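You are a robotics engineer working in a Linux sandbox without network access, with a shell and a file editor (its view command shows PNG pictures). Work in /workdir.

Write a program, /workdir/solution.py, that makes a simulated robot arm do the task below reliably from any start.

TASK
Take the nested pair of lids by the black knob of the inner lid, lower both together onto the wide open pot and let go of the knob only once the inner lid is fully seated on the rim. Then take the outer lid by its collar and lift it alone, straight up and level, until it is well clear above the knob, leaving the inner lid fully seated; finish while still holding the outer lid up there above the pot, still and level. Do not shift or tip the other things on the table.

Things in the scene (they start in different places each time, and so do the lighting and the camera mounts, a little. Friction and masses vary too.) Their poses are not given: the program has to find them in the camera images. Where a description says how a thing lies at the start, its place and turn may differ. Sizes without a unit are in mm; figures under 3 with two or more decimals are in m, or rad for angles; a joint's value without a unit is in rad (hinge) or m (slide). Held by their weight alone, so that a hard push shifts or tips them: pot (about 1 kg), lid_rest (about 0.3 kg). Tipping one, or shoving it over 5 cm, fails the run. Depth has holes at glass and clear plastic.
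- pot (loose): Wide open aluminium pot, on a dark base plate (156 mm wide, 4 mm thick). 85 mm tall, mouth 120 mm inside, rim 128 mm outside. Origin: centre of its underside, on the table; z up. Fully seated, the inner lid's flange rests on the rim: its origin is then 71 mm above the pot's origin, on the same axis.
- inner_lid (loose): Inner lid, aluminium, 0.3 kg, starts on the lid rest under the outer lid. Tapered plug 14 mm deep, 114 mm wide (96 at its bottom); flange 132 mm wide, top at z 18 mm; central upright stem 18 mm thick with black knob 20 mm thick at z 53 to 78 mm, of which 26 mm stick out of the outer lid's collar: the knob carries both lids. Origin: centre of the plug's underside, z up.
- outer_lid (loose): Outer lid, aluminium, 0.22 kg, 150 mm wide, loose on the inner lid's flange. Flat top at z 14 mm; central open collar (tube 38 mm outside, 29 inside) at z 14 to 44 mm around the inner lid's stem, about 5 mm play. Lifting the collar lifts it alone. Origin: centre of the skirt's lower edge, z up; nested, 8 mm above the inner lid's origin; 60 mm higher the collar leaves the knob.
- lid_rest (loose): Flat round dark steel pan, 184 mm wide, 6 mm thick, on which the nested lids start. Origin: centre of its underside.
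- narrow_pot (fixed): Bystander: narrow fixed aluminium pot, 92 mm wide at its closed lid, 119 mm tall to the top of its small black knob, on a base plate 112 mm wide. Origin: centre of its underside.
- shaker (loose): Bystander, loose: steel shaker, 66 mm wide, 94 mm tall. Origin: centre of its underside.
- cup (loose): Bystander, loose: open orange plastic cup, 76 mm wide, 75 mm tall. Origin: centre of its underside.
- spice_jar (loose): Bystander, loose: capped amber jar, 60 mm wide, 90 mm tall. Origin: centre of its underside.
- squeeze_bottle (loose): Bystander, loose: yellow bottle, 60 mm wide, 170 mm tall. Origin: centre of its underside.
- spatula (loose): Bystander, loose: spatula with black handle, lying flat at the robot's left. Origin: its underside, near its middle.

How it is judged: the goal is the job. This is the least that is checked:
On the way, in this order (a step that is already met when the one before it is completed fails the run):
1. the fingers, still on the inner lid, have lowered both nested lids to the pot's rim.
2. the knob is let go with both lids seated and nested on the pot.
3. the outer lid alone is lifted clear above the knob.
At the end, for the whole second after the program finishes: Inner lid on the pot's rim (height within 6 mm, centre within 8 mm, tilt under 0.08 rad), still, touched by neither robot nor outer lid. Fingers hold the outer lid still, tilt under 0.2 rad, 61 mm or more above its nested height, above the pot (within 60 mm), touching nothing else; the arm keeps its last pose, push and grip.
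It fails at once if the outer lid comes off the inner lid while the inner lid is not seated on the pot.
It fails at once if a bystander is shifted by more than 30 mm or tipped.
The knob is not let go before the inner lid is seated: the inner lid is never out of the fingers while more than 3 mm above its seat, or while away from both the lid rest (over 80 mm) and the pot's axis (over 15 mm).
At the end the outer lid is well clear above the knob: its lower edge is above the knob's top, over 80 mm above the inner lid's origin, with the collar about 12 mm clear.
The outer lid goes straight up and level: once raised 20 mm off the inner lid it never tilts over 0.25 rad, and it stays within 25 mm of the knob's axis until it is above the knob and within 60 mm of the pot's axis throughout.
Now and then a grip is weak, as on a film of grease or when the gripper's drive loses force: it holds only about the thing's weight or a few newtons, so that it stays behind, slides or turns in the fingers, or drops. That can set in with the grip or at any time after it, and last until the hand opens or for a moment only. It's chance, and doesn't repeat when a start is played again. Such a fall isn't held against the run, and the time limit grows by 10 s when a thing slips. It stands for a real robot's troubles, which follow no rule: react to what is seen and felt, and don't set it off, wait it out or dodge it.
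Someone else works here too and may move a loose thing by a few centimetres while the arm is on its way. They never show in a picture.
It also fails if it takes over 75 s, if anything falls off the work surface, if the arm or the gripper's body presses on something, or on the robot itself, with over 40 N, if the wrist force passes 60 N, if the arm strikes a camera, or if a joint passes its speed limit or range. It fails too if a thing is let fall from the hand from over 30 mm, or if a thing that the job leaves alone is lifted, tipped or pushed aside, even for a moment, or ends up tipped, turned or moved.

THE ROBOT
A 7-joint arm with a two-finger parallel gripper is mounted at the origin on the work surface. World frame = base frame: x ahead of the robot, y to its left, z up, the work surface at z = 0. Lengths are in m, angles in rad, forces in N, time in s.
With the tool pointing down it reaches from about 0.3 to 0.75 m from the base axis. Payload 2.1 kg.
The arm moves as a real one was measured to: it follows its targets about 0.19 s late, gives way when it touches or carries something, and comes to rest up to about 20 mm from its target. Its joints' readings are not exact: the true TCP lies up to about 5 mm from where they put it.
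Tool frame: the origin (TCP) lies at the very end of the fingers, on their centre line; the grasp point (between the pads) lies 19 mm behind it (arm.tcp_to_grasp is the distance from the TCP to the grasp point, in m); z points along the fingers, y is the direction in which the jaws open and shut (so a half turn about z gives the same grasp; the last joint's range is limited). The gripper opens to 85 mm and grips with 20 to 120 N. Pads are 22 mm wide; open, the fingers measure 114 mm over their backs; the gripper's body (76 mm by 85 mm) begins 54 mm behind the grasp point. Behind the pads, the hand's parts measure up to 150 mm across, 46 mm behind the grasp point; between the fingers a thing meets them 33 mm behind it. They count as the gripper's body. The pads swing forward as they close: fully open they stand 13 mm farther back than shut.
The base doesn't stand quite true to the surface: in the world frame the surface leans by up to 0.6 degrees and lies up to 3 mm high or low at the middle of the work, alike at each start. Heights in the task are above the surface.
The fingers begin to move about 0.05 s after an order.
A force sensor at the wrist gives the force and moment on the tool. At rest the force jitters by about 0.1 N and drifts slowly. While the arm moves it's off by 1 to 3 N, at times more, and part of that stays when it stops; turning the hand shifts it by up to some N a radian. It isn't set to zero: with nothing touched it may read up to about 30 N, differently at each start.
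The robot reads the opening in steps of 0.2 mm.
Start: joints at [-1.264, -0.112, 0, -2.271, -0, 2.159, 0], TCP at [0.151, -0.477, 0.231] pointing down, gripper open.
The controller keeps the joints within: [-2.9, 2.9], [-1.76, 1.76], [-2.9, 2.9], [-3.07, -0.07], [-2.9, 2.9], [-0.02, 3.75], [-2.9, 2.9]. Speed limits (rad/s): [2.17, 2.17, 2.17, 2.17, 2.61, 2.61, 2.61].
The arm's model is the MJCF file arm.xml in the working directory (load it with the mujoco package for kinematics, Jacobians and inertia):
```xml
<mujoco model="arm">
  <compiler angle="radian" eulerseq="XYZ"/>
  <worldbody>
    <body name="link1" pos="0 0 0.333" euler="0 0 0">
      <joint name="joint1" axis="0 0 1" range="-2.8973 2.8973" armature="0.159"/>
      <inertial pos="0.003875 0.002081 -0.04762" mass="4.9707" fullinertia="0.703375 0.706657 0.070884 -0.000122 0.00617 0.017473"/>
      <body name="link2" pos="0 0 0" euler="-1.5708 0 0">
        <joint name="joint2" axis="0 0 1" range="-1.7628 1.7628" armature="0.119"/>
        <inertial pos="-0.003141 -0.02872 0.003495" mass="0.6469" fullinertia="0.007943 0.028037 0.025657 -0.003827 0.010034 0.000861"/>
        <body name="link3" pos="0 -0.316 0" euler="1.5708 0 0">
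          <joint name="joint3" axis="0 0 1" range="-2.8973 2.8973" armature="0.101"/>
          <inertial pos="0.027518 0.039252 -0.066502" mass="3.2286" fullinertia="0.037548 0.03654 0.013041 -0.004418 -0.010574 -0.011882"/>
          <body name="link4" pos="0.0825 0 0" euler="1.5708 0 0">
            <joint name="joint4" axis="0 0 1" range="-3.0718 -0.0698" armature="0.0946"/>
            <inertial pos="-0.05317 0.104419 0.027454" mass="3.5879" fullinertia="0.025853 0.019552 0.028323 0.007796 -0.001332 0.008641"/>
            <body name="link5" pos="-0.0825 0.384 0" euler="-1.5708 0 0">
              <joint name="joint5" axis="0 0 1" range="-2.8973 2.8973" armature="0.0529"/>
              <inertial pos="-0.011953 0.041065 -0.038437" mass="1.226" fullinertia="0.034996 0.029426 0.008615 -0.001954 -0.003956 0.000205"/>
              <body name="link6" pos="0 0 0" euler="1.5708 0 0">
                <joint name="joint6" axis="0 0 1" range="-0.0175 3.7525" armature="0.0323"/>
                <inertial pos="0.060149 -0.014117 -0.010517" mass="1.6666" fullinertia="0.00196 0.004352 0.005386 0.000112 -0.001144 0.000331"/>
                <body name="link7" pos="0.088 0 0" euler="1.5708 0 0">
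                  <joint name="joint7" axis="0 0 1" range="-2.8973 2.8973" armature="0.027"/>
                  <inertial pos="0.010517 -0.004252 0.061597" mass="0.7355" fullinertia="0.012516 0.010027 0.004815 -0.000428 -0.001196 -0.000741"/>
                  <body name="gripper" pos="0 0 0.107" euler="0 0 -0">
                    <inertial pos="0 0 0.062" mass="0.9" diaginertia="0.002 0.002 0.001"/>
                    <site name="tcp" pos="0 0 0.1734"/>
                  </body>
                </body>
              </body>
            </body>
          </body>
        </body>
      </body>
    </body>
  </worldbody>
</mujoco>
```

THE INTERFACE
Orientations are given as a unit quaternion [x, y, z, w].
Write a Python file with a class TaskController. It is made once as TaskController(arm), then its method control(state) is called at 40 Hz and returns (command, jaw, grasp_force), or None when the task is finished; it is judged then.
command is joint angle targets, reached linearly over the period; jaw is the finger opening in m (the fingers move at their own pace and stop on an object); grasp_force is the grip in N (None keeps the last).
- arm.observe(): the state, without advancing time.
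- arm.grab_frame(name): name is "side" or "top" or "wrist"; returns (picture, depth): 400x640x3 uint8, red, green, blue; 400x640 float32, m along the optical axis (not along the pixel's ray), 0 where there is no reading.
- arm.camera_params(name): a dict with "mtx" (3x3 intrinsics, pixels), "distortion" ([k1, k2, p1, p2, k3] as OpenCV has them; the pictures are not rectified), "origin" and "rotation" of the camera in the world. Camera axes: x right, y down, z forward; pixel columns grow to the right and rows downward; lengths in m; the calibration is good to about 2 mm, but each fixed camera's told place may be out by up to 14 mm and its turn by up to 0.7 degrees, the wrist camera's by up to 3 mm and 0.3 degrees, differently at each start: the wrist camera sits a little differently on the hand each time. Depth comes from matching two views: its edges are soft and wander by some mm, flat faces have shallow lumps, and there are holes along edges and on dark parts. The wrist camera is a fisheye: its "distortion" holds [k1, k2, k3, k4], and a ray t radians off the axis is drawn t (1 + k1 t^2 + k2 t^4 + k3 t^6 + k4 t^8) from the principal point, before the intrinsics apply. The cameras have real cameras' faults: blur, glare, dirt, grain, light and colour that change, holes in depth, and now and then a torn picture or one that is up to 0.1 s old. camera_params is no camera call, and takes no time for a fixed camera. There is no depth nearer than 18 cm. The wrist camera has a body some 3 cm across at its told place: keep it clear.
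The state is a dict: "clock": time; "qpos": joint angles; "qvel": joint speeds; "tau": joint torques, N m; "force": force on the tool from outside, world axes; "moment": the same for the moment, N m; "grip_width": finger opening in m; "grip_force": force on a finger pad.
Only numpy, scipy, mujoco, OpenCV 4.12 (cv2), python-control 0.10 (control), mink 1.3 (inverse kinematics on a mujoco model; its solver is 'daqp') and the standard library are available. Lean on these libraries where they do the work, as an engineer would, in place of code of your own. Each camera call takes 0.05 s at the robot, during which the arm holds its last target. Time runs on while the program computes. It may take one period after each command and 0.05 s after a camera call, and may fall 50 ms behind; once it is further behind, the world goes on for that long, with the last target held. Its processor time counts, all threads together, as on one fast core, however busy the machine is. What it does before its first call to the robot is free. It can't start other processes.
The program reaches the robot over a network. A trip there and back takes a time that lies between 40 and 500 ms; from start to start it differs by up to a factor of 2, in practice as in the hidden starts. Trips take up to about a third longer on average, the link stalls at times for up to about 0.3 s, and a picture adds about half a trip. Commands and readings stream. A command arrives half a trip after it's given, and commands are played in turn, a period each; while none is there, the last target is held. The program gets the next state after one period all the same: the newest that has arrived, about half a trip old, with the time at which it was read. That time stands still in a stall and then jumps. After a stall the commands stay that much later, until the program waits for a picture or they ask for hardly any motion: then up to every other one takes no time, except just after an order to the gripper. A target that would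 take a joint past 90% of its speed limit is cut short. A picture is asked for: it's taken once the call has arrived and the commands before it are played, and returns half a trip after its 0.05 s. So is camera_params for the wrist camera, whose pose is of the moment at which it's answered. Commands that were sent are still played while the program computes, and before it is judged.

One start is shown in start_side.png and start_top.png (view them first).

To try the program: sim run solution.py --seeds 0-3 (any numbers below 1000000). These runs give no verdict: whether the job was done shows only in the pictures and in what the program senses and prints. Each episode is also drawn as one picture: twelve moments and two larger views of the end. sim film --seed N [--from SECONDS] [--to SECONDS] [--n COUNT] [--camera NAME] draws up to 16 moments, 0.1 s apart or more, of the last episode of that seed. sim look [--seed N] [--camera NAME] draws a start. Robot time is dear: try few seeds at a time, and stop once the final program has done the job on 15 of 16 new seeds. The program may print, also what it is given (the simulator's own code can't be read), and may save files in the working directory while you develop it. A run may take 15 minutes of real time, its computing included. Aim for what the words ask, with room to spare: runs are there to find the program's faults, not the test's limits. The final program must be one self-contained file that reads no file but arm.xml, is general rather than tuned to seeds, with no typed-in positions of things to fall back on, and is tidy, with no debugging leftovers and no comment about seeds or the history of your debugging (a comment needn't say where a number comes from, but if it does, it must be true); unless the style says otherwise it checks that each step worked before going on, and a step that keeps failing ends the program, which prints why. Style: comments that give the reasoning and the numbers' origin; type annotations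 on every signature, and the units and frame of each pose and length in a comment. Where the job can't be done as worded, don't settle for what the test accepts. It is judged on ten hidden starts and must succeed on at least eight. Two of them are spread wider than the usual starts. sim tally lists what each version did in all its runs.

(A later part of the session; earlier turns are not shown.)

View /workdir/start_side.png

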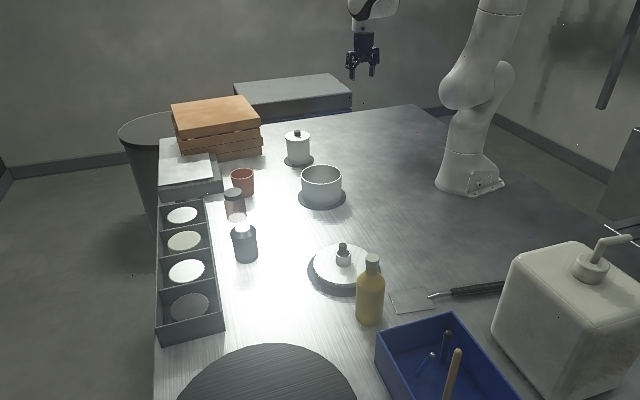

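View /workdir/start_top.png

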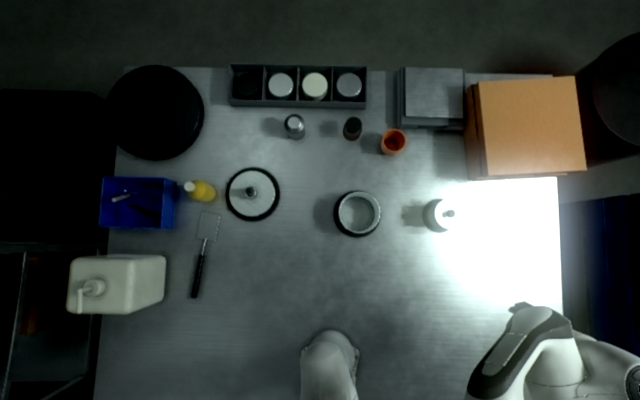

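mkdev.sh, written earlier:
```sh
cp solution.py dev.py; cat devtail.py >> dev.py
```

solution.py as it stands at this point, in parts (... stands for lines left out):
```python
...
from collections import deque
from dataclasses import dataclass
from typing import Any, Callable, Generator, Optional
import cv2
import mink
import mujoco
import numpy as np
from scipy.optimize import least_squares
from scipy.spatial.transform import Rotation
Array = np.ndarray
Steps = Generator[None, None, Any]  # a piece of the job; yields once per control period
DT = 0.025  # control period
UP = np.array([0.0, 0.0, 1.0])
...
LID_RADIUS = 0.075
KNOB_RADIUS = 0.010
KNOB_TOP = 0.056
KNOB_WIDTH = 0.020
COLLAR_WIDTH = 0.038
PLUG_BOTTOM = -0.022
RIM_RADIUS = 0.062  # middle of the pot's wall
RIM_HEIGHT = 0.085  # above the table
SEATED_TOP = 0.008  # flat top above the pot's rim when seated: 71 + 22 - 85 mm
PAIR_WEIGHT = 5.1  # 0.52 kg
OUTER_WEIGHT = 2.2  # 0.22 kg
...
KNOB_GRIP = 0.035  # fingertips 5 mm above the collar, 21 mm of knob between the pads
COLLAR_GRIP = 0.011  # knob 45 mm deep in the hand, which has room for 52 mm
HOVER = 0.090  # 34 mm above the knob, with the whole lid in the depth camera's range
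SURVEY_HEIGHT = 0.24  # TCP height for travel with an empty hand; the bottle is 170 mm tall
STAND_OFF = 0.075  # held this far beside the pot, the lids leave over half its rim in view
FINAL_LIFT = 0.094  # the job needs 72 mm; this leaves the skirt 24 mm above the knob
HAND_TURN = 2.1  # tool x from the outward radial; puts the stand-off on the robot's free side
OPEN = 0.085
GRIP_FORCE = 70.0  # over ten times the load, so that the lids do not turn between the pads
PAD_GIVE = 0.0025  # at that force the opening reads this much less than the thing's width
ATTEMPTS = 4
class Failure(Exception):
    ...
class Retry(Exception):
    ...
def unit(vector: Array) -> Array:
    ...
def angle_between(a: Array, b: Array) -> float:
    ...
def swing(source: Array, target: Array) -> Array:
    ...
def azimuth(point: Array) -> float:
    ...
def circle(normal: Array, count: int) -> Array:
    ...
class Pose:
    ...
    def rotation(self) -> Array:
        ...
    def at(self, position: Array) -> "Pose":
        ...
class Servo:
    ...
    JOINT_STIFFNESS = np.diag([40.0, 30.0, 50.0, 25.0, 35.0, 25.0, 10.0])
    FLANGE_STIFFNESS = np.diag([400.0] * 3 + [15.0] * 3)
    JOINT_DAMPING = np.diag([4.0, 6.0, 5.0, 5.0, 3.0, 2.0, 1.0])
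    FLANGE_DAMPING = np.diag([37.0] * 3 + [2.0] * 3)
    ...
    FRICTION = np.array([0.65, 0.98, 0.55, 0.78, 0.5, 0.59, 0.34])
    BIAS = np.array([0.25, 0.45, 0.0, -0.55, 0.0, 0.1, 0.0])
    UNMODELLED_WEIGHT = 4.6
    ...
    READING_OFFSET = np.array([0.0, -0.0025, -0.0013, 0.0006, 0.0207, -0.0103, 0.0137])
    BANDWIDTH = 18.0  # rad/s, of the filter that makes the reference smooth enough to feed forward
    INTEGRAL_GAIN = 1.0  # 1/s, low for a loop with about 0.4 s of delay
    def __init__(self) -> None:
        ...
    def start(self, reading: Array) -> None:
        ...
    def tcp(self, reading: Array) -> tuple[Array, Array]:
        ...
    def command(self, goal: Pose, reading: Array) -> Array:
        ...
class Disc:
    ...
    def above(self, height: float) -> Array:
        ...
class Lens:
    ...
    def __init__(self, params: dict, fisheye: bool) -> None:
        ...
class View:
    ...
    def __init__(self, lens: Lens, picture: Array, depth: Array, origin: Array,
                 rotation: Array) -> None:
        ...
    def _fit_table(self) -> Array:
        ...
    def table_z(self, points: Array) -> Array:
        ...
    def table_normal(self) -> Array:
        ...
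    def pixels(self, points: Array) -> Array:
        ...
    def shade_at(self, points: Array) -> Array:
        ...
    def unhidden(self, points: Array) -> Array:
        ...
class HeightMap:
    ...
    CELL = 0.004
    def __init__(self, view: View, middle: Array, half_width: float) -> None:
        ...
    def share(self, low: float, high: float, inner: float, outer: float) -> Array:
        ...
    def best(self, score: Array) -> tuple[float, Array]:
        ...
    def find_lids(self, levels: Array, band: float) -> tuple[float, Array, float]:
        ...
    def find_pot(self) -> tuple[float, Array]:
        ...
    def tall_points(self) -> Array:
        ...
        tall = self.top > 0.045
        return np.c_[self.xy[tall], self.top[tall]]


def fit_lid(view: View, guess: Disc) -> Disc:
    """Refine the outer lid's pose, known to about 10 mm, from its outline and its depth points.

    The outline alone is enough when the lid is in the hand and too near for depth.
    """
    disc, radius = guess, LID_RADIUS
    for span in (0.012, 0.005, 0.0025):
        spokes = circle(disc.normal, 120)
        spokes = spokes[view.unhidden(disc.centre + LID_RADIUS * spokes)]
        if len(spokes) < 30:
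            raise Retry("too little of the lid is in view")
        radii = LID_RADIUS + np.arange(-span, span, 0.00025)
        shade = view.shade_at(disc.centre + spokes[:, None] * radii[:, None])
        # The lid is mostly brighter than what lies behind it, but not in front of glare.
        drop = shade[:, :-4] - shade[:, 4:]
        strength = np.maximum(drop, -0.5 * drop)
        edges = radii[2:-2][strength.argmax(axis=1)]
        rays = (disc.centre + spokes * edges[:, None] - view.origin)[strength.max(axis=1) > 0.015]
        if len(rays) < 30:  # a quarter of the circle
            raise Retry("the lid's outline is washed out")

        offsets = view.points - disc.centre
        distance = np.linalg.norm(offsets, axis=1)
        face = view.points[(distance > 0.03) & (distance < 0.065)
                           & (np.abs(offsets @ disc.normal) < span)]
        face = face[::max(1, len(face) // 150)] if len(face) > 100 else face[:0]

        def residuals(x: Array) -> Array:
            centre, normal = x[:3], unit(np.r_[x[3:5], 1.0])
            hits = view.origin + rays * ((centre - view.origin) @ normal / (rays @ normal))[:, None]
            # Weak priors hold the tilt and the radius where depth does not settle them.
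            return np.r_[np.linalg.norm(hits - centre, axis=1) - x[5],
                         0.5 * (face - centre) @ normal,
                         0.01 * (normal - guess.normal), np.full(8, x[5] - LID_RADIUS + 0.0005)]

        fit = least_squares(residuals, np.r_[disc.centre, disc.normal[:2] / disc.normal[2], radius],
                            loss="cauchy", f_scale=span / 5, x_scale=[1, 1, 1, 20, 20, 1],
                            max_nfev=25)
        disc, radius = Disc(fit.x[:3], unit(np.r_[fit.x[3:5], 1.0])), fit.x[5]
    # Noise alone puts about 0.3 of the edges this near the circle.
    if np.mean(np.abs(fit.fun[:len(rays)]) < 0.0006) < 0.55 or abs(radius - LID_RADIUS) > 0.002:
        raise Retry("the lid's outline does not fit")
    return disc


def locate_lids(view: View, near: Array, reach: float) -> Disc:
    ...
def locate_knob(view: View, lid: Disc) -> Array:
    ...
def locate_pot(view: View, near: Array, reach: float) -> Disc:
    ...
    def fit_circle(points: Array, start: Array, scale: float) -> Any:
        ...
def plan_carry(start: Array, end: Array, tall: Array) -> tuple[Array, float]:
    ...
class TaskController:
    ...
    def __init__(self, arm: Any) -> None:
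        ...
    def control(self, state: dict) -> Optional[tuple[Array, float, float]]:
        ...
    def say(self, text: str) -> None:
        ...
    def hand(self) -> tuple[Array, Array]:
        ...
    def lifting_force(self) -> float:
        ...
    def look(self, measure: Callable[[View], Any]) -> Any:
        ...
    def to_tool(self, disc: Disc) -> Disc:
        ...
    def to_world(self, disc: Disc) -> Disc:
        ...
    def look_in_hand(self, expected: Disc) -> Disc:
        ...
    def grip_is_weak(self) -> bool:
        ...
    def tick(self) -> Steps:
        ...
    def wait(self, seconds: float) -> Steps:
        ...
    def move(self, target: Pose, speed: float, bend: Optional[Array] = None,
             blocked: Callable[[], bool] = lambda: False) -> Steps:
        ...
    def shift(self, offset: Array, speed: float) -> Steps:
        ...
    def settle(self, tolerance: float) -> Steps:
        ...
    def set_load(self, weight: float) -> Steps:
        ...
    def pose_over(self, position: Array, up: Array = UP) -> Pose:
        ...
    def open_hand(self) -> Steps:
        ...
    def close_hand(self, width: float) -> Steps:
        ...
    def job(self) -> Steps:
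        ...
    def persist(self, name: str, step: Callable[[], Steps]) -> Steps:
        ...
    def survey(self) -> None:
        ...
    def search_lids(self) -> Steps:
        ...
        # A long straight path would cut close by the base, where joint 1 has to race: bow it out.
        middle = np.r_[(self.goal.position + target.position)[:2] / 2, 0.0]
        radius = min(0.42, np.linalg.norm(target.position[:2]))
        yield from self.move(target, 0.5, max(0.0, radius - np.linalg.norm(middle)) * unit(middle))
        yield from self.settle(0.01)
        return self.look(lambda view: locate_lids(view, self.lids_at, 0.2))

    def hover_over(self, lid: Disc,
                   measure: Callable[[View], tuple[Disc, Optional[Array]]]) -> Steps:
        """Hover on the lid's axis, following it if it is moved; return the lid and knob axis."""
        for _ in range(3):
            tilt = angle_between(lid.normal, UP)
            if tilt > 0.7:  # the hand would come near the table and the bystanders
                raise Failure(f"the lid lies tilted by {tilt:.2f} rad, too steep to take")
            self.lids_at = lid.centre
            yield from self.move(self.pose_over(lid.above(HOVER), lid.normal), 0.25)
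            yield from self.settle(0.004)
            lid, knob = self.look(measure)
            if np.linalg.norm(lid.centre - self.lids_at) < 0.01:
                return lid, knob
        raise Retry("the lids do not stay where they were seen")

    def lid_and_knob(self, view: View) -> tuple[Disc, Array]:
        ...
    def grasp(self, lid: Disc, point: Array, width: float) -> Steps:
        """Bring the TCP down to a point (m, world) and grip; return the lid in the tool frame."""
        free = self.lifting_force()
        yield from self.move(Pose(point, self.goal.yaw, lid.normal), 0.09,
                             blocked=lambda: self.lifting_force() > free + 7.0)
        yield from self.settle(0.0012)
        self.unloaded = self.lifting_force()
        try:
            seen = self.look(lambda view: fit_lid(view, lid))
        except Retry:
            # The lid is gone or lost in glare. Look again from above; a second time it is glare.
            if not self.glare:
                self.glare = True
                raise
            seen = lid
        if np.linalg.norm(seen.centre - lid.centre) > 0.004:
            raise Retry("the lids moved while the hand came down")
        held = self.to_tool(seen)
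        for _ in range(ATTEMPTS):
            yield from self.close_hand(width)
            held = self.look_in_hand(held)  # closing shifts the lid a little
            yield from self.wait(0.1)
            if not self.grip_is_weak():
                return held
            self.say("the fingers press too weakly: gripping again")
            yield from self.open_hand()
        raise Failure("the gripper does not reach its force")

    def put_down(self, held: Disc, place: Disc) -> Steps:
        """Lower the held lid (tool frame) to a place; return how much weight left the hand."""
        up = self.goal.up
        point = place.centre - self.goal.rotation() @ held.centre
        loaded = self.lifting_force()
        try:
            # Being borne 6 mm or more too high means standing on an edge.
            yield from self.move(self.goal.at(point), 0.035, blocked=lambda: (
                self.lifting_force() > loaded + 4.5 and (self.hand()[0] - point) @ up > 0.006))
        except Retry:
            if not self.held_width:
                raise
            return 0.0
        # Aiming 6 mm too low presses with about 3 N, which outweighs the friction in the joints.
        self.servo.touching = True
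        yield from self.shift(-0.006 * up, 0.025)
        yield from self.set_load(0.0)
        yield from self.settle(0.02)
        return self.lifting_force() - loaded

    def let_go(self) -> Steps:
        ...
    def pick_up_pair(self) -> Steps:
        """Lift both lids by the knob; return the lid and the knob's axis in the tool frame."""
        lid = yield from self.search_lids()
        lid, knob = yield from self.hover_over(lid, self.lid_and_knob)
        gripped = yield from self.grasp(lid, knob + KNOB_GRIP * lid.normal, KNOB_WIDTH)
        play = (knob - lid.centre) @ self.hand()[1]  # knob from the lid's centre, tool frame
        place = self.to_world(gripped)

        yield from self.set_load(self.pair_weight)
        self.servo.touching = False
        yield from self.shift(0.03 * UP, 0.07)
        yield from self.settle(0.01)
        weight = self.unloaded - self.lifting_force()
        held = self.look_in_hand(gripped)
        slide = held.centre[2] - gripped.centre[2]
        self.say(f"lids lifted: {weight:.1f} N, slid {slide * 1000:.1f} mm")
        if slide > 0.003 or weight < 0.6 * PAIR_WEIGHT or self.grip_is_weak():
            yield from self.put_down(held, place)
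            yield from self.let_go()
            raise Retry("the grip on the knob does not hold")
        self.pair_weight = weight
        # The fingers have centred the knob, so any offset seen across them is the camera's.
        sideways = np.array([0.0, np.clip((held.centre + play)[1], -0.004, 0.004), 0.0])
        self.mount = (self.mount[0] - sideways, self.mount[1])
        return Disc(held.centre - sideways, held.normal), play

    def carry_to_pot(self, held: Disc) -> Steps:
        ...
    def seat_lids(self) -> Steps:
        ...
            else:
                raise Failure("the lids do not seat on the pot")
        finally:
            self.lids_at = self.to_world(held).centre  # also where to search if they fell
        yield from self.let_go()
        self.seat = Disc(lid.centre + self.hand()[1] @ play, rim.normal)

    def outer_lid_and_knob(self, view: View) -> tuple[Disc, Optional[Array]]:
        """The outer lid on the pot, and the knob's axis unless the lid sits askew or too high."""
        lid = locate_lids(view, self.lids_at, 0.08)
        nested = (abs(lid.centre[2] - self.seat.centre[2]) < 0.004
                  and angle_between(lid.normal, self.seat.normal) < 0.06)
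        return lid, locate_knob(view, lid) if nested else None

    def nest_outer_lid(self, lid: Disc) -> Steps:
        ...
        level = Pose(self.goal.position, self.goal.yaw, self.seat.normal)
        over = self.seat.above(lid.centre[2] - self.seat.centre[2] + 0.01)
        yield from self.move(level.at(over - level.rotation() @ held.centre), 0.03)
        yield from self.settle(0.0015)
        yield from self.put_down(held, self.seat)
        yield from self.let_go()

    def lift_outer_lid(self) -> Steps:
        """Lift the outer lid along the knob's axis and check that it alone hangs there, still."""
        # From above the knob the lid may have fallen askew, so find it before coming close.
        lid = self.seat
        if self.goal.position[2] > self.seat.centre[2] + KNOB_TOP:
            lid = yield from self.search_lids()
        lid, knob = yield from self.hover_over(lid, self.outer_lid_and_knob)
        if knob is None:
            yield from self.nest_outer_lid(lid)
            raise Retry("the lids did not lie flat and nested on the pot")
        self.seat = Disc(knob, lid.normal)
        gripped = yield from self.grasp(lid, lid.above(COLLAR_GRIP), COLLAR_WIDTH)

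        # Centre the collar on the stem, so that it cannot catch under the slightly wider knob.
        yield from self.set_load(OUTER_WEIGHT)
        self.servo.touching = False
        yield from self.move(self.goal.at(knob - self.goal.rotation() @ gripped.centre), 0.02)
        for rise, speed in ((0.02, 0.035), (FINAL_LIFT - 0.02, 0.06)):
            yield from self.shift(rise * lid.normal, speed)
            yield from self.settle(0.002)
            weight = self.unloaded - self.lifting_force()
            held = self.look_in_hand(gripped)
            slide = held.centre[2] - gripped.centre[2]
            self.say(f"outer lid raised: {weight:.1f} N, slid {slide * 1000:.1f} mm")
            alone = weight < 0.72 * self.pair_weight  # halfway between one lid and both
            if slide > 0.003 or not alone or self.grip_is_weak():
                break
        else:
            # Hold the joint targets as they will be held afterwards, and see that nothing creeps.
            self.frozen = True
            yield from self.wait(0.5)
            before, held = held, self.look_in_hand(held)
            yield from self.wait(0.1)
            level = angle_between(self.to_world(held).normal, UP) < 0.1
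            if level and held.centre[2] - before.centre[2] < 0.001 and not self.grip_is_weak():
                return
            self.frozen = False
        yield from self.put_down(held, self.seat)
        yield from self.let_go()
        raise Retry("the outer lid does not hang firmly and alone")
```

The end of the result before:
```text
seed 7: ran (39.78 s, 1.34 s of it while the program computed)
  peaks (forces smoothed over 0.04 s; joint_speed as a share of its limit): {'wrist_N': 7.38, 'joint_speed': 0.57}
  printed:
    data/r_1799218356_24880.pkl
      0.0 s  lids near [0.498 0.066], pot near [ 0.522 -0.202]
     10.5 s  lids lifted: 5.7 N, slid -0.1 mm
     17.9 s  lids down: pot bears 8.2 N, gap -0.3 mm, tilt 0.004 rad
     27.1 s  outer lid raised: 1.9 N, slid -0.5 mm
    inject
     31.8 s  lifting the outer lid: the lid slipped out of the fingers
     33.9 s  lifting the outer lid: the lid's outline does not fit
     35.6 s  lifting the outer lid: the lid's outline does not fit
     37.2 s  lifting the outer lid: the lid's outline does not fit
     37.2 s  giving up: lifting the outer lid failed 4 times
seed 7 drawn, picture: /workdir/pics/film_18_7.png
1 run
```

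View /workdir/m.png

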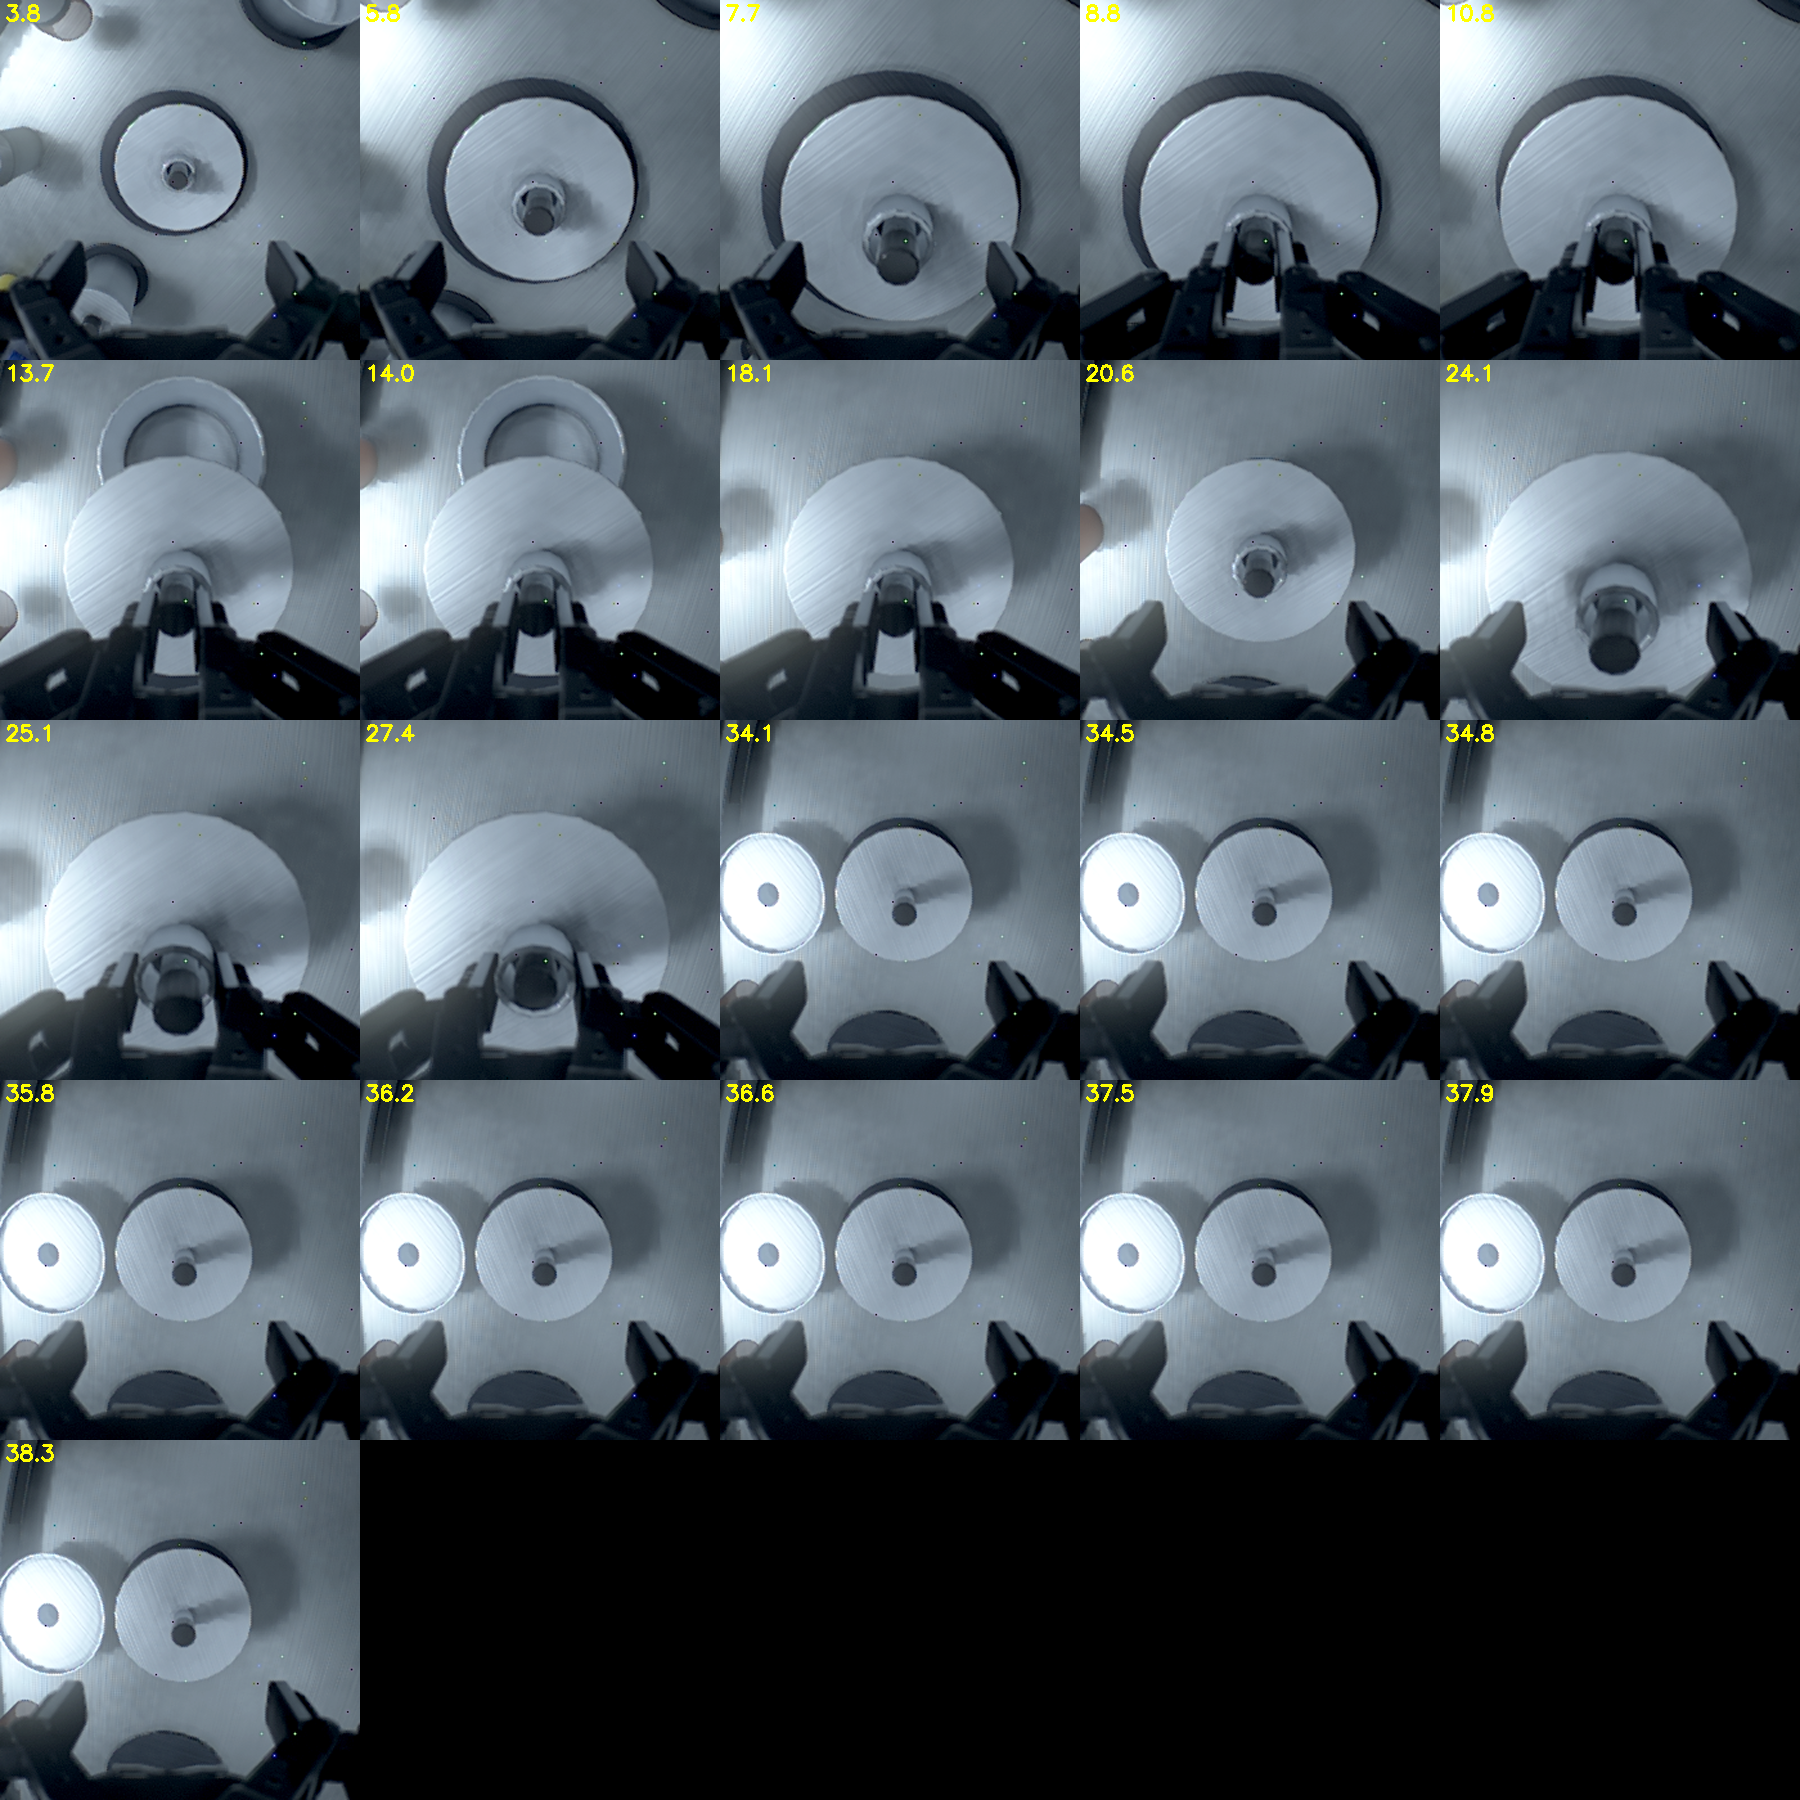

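```bash
cd /workdir; cat > ed3.py <<'E'
s=open('solution.py').read()
def rep(a,b):
    global s
    assert s.count(a)==1,(s.count(a),a)
    s=s.replace(a,b)
s=s[:s.index("    def outer_lid_and_knob")]+s[s.index("    def lift_outer_lid"):]
rep("""        lid, knob = yield from self.hover_over(lid, self.outer_lid_and_knob)
        if knob is None:
            yield from self.nest_outer_lid(lid)
            raise Retry("the lids did not lie flat and nested on the pot")
""","""        lid, knob = yield from self.hover_over(lid)
        if (abs(lid.centre[2] - self.seat.centre[2]) > 0.004
                or angle_between(lid.normal, self.seat.normal) > 0.06):
            raise Retry("the lids do not lie flat and nested on the pot")
""")
rep('''    def hover_over(self, lid: Disc,
                   measure: Callable[[View], tuple[Disc, Optional[Array]]]) -> Steps:''','''    def hover_over(self, lid: Disc) -> Steps:''')
rep("self.look(measure)","self.look(self.lid_and_knob)")
rep("self.hover_over(lid, self.lid_and_knob)","self.hover_over(lid)")
open('solution.py','w').write(s)
E
python ed3.py; sh mkdev.sh; sim run solution.py --seeds 100-107
```

```text
seed 100: ran (35.73 s, 0.36 s of it while the program computed)
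  peaks (forces smoothed over 0.04 s; joint_speed as a share of its limit): {'wrist_N': 7.64, 'joint_speed': 0.61}
  printed:
      0.0 s  lids near [ 0.614 -0.294], pot near [0.482 0.146]
     11.5 s  lids lifted: 5.0 N, slid 0.1 mm
     21.6 s  lids down: pot bears 8.5 N, gap -1.2 mm, tilt 0.002 rad
     30.1 s  outer lid raised: 1.7 N, slid -0.0 mm
     33.0 s  outer lid raised: 1.6 N, slid -0.3 mm
     34.2 s  done: the inner lid is seated and the outer lid is held above it
seed 101: ran (38.88 s, 0.38 s of it while the program computed)
  peaks (forces smoothed over 0.04 s; joint_speed as a share of its limit): {'wrist_N': 7.65, 'joint_speed': 0.61}
  printed:
      0.0 s  lids near [ 0.414 -0.198], pot near [0.47  0.266]
      9.8 s  the fingers press too weakly: gripping again
     13.5 s  lids lifted: 5.5 N, slid -0.0 mm
     22.6 s  lids down: pot bears 7.7 N, gap 0.5 mm, tilt 0.008 rad
     33.0 s  outer lid raised: 2.5 N, slid 0.2 mm
     36.0 s  outer lid raised: 2.5 N, slid -0.8 mm
     37.3 s  done: the inner lid is seated and the outer lid is held above it
seed 102: stopped at 85.00 s: out of time (85.0 s, 0.62 s of it while the program computed)
  peaks (forces smoothed over 0.04 s; joint_speed as a share of its limit): {'wrist_N': 6.88, 'joint_speed': 0.57}; upsets: ['pot was moved 26 mm at 13.9 s']
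  printed:
      0.0 s  lids near [ 0.51  -0.026], pot near [ 0.53  -0.322]
     11.6 s  lids lifted: 5.2 N, slid 0.1 mm
     19.6 s  lids down: pot bears 6.2 N, gap -0.8 mm, tilt 0.007 rad
     28.9 s  outer lid raised: 2.4 N, slid -0.8 mm
     32.0 s  outer lid raised: 2.3 N, slid -1.2 mm
     40.8 s  lifting the outer lid: the outer lid does not hang firmly and alone
     48.8 s  outer lid raised: 2.1 N, slid -0.5 mm
     51.9 s  outer lid raised: 2.1 N, slid -1.0 mm
     60.5 s  lifting the outer lid: the outer lid does not hang firmly and alone
     68.2 s  outer lid raised: 2.6 N, slid -0.5 mm
     71.3 s  outer lid raised: 2.6 N, slid -1.0 mm
     79.9 s  lifting the outer lid: the outer lid does not hang firmly and alone
seed 103: ran (33.39 s, 0.36 s of it while the program computed)
  peaks (forces smoothed over 0.04 s; joint_speed as a share of its limit): {'wrist_N': 7.32, 'joint_speed': 0.61}; upsets: ['pot was moved 18 mm at 13.7 s']
  printed:
      0.0 s  lids near [0.618 0.082], pot near [0.498 0.35 ]
     11.4 s  lids lifted: 5.2 N, slid 0.2 mm
     19.2 s  lids down: pot bears 5.3 N, gap -0.1 mm, tilt 0.002 rad
     27.7 s  outer lid raised: 3.2 N, slid -0.0 mm
     30.7 s  outer lid raised: 2.9 N, slid -0.2 mm
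     31.9 s  done: the inner lid is seated and the outer lid is held above it
seed 104: ran (33.42 s, 0.41 s of it while the program computed)
  peaks (forces smoothed over 0.04 s; joint_speed as a share of its limit): {'wrist_N': 6.79, 'joint_speed': 0.53}
  printed:
      0.0 s  lids near [0.454 0.222], pot near [ 0.538 -0.042]
      9.2 s  the fingers press too weakly: gripping again
     12.5 s  lids lifted: 4.2 N, slid 0.2 mm
     19.8 s  lids down: pot bears 7.7 N, gap -0.1 mm, tilt 0.003 rad
     27.9 s  outer lid raised: 2.3 N, slid -0.2 mm
     30.8 s  outer lid raised: 2.1 N, slid -0.5 mm
     31.9 s  done: the inner lid is seated and the outer lid is held above it
seed 105: ran (41.81 s, 0.36 s of it while the program computed)
  peaks (forces smoothed over 0.04 s; joint_speed as a share of its limit): {'wrist_N': 6.87, 'joint_speed': 0.62}; upsets: ['pot was moved 29 mm at 18.6 s']
  printed:
      0.0 s  lids near [ 0.526 -0.29 ], pot near [0.498 0.358]
     11.1 s  lids lifted: 5.1 N, slid -0.2 mm
     20.4 s  lids down: pot bears 0.0 N, gap 13.8 mm, tilt 0.007 rad
     28.0 s  lids down: pot bears 8.4 N, gap -0.2 mm, tilt 0.008 rad
     36.3 s  outer lid raised: 2.2 N, slid -1.3 mm
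     39.2 s  outer lid raised: 2.1 N, slid -1.6 mm
     40.4 s  done: the inner lid is seated and the outer lid is held above it
seed 106: ran (38.38 s, 0.58 s of it while the program computed)
  peaks (forces smoothed over 0.04 s; joint_speed as a share of its limit): {'wrist_N': 7.78, 'joint_speed': 0.56}
  printed:
      0.0 s  lids near [0.566 0.038], pot near [ 0.53 -0.19]
     11.3 s  lids lifted: 5.6 N, slid -0.1 mm
     18.4 s  lids down: pot bears 7.4 N, gap -1.4 mm, tilt 0.002 rad
     24.5 s  lifting the outer lid: the lids moved while the hand came down
     28.6 s  lifting the outer lid: the lids moved while the hand came down
     32.6 s  lifting the outer lid: the lids moved while the hand came down
     36.6 s  lifting the outer lid: the lids moved while the hand came down
     36.6 s  giving up: lifting the outer lid failed 4 times
seed 107: ran (37.18 s, 0.37 s of it while the program computed)
  peaks (forces smoothed over 0.04 s; joint_speed as a share of its limit): {'wrist_N': 5.87, 'joint_speed': 0.54}
  printed:
      0.0 s  lids near [0.538 0.19 ], pot near [ 0.486 -0.33 ]
     11.8 s  lids lifted: 4.5 N, slid 2.6 mm
     22.5 s  lids down: pot bears 6.8 N, gap -1.2 mm, tilt 0.002 rad
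     31.3 s  outer lid raised: 1.6 N, slid -0.1 mm
     34.4 s  outer lid raised: 1.6 N, slid 0.2 mm
     35.7 s  done: the inner lid is seated and the outer lid is held above it
seed 100 drawn, picture: /workdir/pics/film_26_100.png
seed 101 drawn, picture: /workdir/pics/film_26_101.png
seed 102 drawn, picture: /workdir/pics/film_26_102.png
seed 103 drawn, picture: /workdir/pics/film_26_103.png
seed 104 drawn, picture: /workdir/pics/film_26_104.png
seed 105 drawn, picture: /workdir/pics/film_26_105.png
seed 106 drawn, picture: /workdir/pics/film_26_106.png
seed 107 drawn, picture: /workdir/pics/film_26_107.png
8 run
```

```bash
cd /workdir; cat >> devtail.py <<'E'
_fl=fit_lid
FITS=[]
def fit_lid(view,guess):
    try: d=_fl(view,guess)
    except Retry as e:
        FITS.append((len(CUR.frames)-1,view.origin,view.rotation,guess.centre,guess.normal,None,None));raise
    FITS.append((len(CUR.frames)-1,view.origin,view.rotation,guess.centre,guess.normal,d.centre,d.normal));return d
_TE=TaskController
class TaskController(_TE):
    def __init__(s,arm):
        global CUR;CUR=s;super().__init__(arm)
    def dump(s): super().dump();pickle.dump(FITS,open(s.name+'.fits','wb'))
    def control(s,st):
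        if st['clock']>42: s.dump();return None
        return super().control(st)
E
sh mkdev.sh; sim run dev.py --seeds 102; sim run dev.py --seeds 106; python - <<'E'
import pickle,glob,numpy as np
np.set_printoptions(precision=4,suppress=True,linewidth=170)
for f in sorted(glob.glob('/workdir/data/*.fits')):
    print(f);fr,_=pickle.load(open(f[:-5],'rb'))
    for i,o,R,gc,gn,c,n in pickle.load(open(f,'rb')): print(i,round(fr[i][4]['clock'],1),gc,None if c is None else ((c-gc)*1000).round(1),n)
E
```

```text
seed 102: ran (43.6 s, 0.44 s of it while the program computed)
  peaks (forces smoothed over 0.04 s; joint_speed as a share of its limit): {'wrist_N': 6.87, 'joint_speed': 0.57}; upsets: ['pot was moved 26 mm at 14.1 s']
  printed:
    data/r_1799218535_7125.pkl
      0.0 s  lids near [ 0.51  -0.026], pot near [ 0.53  -0.322]
     11.7 s  lids lifted: 5.1 N, slid 0.1 mm
     19.9 s  lids down: pot bears 6.4 N, gap -0.8 mm, tilt 0.005 rad
     29.2 s  outer lid raised: 2.3 N, slid -0.3 mm
     32.3 s  outer lid raised: 2.5 N, slid -0.8 mm
     40.8 s  lifting the outer lid: the outer lid does not hang firmly and alone
seed 102 drawn, picture: /workdir/pics/film_27_102.png
1 run
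seed 106: ran (37.5 s, 0.72 s of it while the program computed)
  peaks (forces smoothed over 0.04 s; joint_speed as a share of its limit): {'wrist_N': 7.74, 'joint_speed': 0.56}
  printed:
    data/r_1799218581_8529.pkl
      0.0 s  lids near [0.566 0.038], pot near [ 0.53 -0.19]
     11.0 s  lids lifted: 5.9 N, slid -0.9 mm
     18.0 s  lids down: pot bears 7.5 N, gap -1.3 mm, tilt 0.006 rad
     23.8 s  lifting the outer lid: the lids moved while the hand came down
     27.7 s  lifting the outer lid: the lids moved while the hand came down
     31.7 s  lifting the outer lid: the lids moved while the hand came down
     35.8 s  lifting the outer lid: the lids moved while the hand came down
     35.8 s  giving up: lifting the outer lid failed 4 times
seed 106 drawn, picture: /workdir/pics/film_28_106.png
1 run
/workdir/data/r_1799218535_7125.pkl.fits
1 4.0 [ 0.4972 -0.0332  0.0233] [ 0.7  0.7 -0. ] [-0.0012 -0.0004  1.    ]
2 6.1 [ 0.4984 -0.0315  0.0228] [-0.2 -0.9  0. ] [-0.0034  0.0012  1.    ]
3 8.6 [ 0.4982 -0.0324  0.0228] [ 0.2 -0.  -0.5] [-0.0022  0.0005  1.    ]
4 9.9 [ 0.499  -0.0327  0.0222] [0.3 0.5 0.4] [0.0003 0.0009 1.    ]
5 12.2 [ 0.4991 -0.0322  0.0513] [ 0.1 -0.6 -0.1] [-0.0012  0.0001  1.    ]
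7 15.7 [ 0.5324 -0.2448  0.1426] [ 0.   0.6 -0.4] [0.0053 0.0007 1.    ]
8 20.3 [ 0.4919 -0.324   0.0876] [-0.1 -0.3  0.4] [ 0.0005 -0.0033  1.    ]
9 23.0 [ 0.4927 -0.3233  0.0884] [-1.4 -0.9  0. ] [-0.0027 -0.0008  1.    ]
10 25.6 [ 0.4913 -0.3242  0.0884] [ 2.2  0.4 -1.7] [ 0.0653 -0.0847  0.9943]
11 26.9 [ 0.4947 -0.3241  0.0871] [-0.1 -0.4 -0. ] [ 0.0648 -0.0978  0.9931]
12 29.6 [ 0.4902 -0.3254  0.1068] [-0.  -0.   0.3] [ 0.072  -0.0962  0.9928]
13 32.6 [ 0.4893 -0.326   0.1808] [ 0.5 -0.1  0.8] [ 0.0871 -0.0993  0.9912]
14 33.6 [ 0.4898 -0.326   0.1818] [ 0.1 -0.1  0.1] [ 0.0917 -0.1052  0.9902]
/workdir/data/r_1799218581_8529.pkl.fits
1 4.1 [0.5566 0.0488 0.0286] [ 0.7  0.4 -0. ] [-0.009   0.0001  1.    ]
2 6.0 [0.5567 0.0502 0.0277] [ 0.5 -0.8  0. ] [-0.0079 -0.0019  1.    ]
3 8.1 [0.5572 0.0494 0.0277] [ 0.3 -0.5 -0.5] [-0.0064  0.0005  1.    ]
4 9.3 [0.5578 0.0486 0.0274] [ 0.1  0.4 -0.1] [-0.0063 -0.0007  1.    ]
5 11.3 [0.5576 0.0488 0.0532] [ 1.  -0.4  0.9] [-0.0065  0.0008  1.    ]
7 14.2 [ 0.5169 -0.1148  0.1403] [-1.   1.4 -0.4] [ 0.0003 -0.0014  1.    ]
8 18.4 [ 0.5285 -0.1769  0.093 ] [ 0.4 -0.9 -0.5] [-0.0056 -0.0045  1.    ]
9 20.9 [ 0.5275 -0.1765  0.0928] [ 1.2 -1.1 -0. ] [-0.0051  0.0001  1.    ]
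10 24.0 [ 0.5287 -0.1777  0.0928] [-0.   1.2 -4.5] [ 0.0092 -0.0702  0.9975]
11 25.6 [ 0.5281 -0.1763  0.093 ] [ 0.5 -1.4 -0. ] [-0.0072 -0.0023  1.    ]
12 28.1 [ 0.5286 -0.1777  0.093 ] [-0.   1.1 -4.8] [ 0.0076 -0.0726  0.9973]
13 29.6 [ 0.5283 -0.1765  0.0931] [ 0.3 -1.2  0. ] [-0.0046  0.002   1.    ]
14 32.1 [ 0.5286 -0.1777  0.0932] [-0.   1.2 -4.9] [ 0.0074 -0.0716  0.9974]
15 33.6 [ 0.5282 -0.1766  0.0933] [ 0.3 -1.  -0.1] [-0.0093  0.0003  1.    ]
16 36.0 [ 0.5285 -0.1776  0.0933] [ 0.1  1.1 -5.1] [ 0.0076 -0.0752  0.9971]
```

```bash
cd /workdir; cat > ov.py <<'E'
import pickle,glob,sys
from solution import *
ims=[]
for f,idx in zip(sorted(glob.glob('data/*.fits')),((10,11,13),(9,10,8))):
    fr,_=pickle.load(open(f[:-5],'rb'))
    for i,o,R,gc,gn,c,n in pickle.load(open(f,'rb')):
        if i not in idx: continue
        _,a,b,(m,K,D),st=fr[i];v=View(Lens(dict(mtx=K,distortion=D),True),a,b,o,R)
        im=cv2.resize(a[110:360,170:470,::-1],None,fx=2,fy=2,interpolation=cv2.INTER_CUBIC)
        for cc,nn,col in((gc,gn,(0,255,0)),(c,n,(0,0,255))):
            for p in v.pixels(cc+.0745*circle(nn,60)): cv2.circle(im,tuple(((p-[170,110])*2+.5).round().astype(int)),1,col,-1)
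        ims.append(im)
cv2.imwrite('m.png',np.vstack([np.hstack(ims[:3]),np.hstack(ims[3:])]))
E
python ov.py
```

View /workdir/m.png

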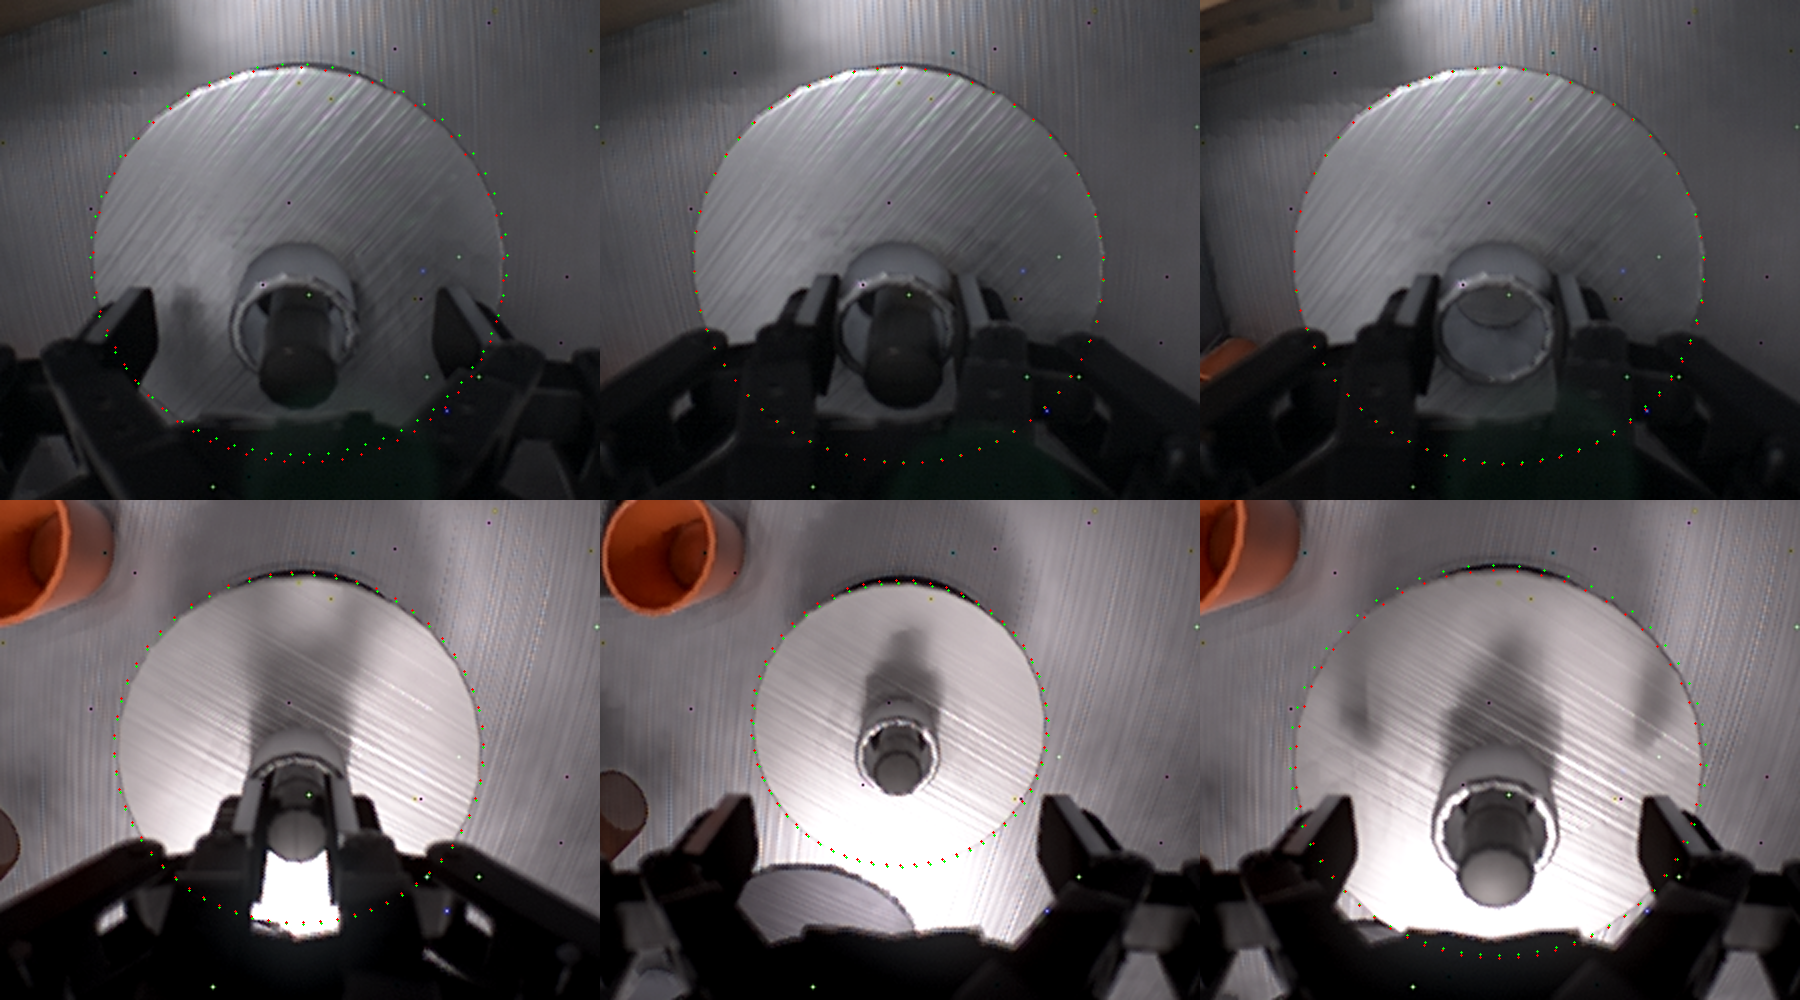

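```bash
cd /workdir; cat > ed4.py <<'E'
s=open('solution.py').read()
def rep(a,b):
    global s
    assert s.count(a)==1,(s.count(a),a)
    s=s.replace(a,b)
rep('''    The outline alone is enough when the lid is in the hand and too near for depth.
''','''    Close to the hand there is no depth, and half an outline cannot tell tilt from height. The
    guessed tilt is then kept, so that a lid that has turned shows as one that has shifted.
''')
rep('''            centre, normal = x[:3], unit(np.r_[x[3:5], 1.0])
''','''            centre, normal = x[:3], normal_of(x)
''')
rep('''        def residuals(x: Array) -> Array:
''','''        def normal_of(x: Array) -> Array:
            return unit(np.r_[x[3:5], 1.0]) if len(face) else guess.normal

        def residuals(x: Array) -> Array:
''')
rep('''            # Weak priors hold the tilt and the radius where depth does not settle them.
''','''            # The outline reads 0.5 mm small; that prior sets the scale where depth does not.
''')
rep('''                         0.5 * (face - centre) @ normal,
                         0.01 * (normal - guess.normal), np.full(8, x[5] - LID_RADIUS + 0.0005)]''','''                         0.5 * (face - centre) @ normal, np.full(8, x[5] - LID_RADIUS + 0.0005)]''')
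rep("Disc(fit.x[:3], unit(np.r_[fit.x[3:5], 1.0]))","Disc(fit.x[:3], normal_of(fit.x))")
rep("if np.linalg.norm(seen.centre - lid.centre) > 0.004:","if np.linalg.norm((seen.centre - lid.centre)[:2]) > 0.005:")
rep('''            slide = held.centre[2] - gripped.centre[2]
            self.say(f"outer''','''            slide = np.linalg.norm(held.centre - gripped.centre)
            self.say(f"outer''')
rep("if slide > 0.003 or not alone or","if slide > 0.004 or not alone or")
rep('''            level = angle_between(self.to_world(held).normal, UP) < 0.1
            if level and held.centre[2] - before.centre[2] < 0.001 and not self.grip_is_weak():''','''            if np.linalg.norm(held.centre - before.centre) < 0.0015 and not self.grip_is_weak():''')
rep('''        loaded = self.lifting_force()
''','''        speed = max(0.035, 0.7 * np.linalg.norm(point - self.goal.position))  # 2.7 s at most
        loaded = self.lifting_force()
''')
rep("self.move(self.goal.at(point), 0.035, blocked","self.move(self.goal.at(point), speed, blocked")
open('solution.py','w').write(s)
E
python ed4.py; cat > t2.py <<'E'
import pickle,glob,sys
from solution import *
np.set_printoptions(precision=4,suppress=True,linewidth=170)
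for f in sorted(glob.glob('data/*.fits')):
    fr,_=pickle.load(open(f[:-5],'rb'))
    for i,o,R,gc,gn,c,n in pickle.load(open(f,'rb')):
        _,a,b,(m,K,D),st=fr[i];v=View(Lens(dict(mtx=K,distortion=D),True),a,b,o,R)
        d=fit_lid(v,Disc(gc,v.table_normal()));off=np.linalg.norm(v.points-gc,axis=1)
        print(i,((d.centre-gc)*1000).round(1),d.normal,((off>.03)&(off<.065)&(abs(v.points[:,2]-gc[2])<.0025)).sum())
# every earlier run: follow the held lid through all pictures taken with the fingers closed
sv=Servo()
for f in sorted(glob.glob('data/r_*.pkl')):
    fr,_=pickle.load(open(f,'rb'));out=[]
    for n,a,b,c,st in fr:
        if n!='wrist' or not .03<st['grip_width']<.04: continue
        (mp,mR),K,D=c;p,R=sv.tcp(st['qpos']);v=View(Lens(dict(mtx=K,distortion=D),True),a,b,p+R@mp,R@mR)
        try: d=fit_lid(v,Disc(p+R[:,2]*.012,-R[:,2]));out.append(str(((d.centre-p)@R*1000).round(1))+'%.2f'%angle_between(d.normal,-R[:,2]))
        except Retry as e: out.append(str(e))
    print(*out)
E
python t2.py
```

```text
1 [ 0.7  0.7 -0.1] [-0.0017 -0.0006  1.    ] 1151
2 [-0.2 -0.9 -0. ] [-0.0028 -0.0014  1.    ] 2463
3 [ 0.2  0.1 -0.5] [-0.0008 -0.0007  1.    ] 2752
4 [0.3 0.6 0.4] [ 0.0018 -0.0024  1.    ] 2055
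5 [ 0.2 -0.6 -0.1] [-0.0012 -0.0011  1.    ] 2065
7 [ 0.   0.8 -0.4] [0.0049 0.0003 1.    ] 2064
8 [-0.1 -0.4  0.5] [ 0.0003 -0.0029  1.    ] 2083
9 [-1.4 -0.9  0.1] [ 0.0014 -0.0017  1.    ] 2478
10 [ 0.6  1.  -4. ] [-0.0019  0.      1.    ] 47
11 [-1.8  0.4 -2.3] [-0.002   0.0004  1.    ] 32
12 [-1.9  0.9 -2.2] [-0.0019  0.0004  1.    ] 57
13 [-1.8  1.  -2. ] [-0.0021  0.0006  1.    ] 58
14 [-2.1  0.9 -3.3] [-0.0021  0.0004  1.    ] 64
1 [0.7 0.3 0. ] [-0.0052  0.0014  1.    ] 1144
2 [ 0.4 -0.8  0.1] [-0.0092 -0.0027  1.    ] 2449
3 [ 0.3 -0.5 -0.5] [-0.0068 -0.0019  1.    ] 2803
4 [ 0.   0.4 -0.1] [-0.0075 -0.003   1.    ] 2179
5 [ 1.  -0.3  0.9] [-0.0071  0.0015  1.    ] 2147
7 [-1.   1.4 -0.6] [-0.0014 -0.0005  1.    ] 2156
8 [ 0.4 -0.8 -0.6] [-0.0056  0.0027  1.    ] 2237
9 [ 1.2 -1.2  0. ] [-0.0057  0.0029  1.    ] 2452
10 [ 0.1  1.2 -4.6] [ 0.0098 -0.0722  0.9973] 215
11 [ 0.5 -1.4 -0. ] [-0.0073 -0.0014  1.    ] 2473
12 [-0.   1.1 -4.7] [ 0.0072 -0.0713  0.9974] 222
13 [ 0.3 -1.2  0. ] [-0.0042 -0.0006  1.    ] 2460
14 [-0.   1.3 -4.8] [ 0.0071 -0.07    0.9975] 242
Traceback (most recent call last):
  File "/workdir/t2.py", line 8, in <module>
    d=fit_lid(v,Disc(gc,v.table_normal()));off=np.linalg.norm(v.points-gc,axis=1)
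  File "/workdir/solution.py", line 378, in fit_lid
    raise Retry("the lid's outline does not fit")
solution.Retry: the lid's outline does not fit
```

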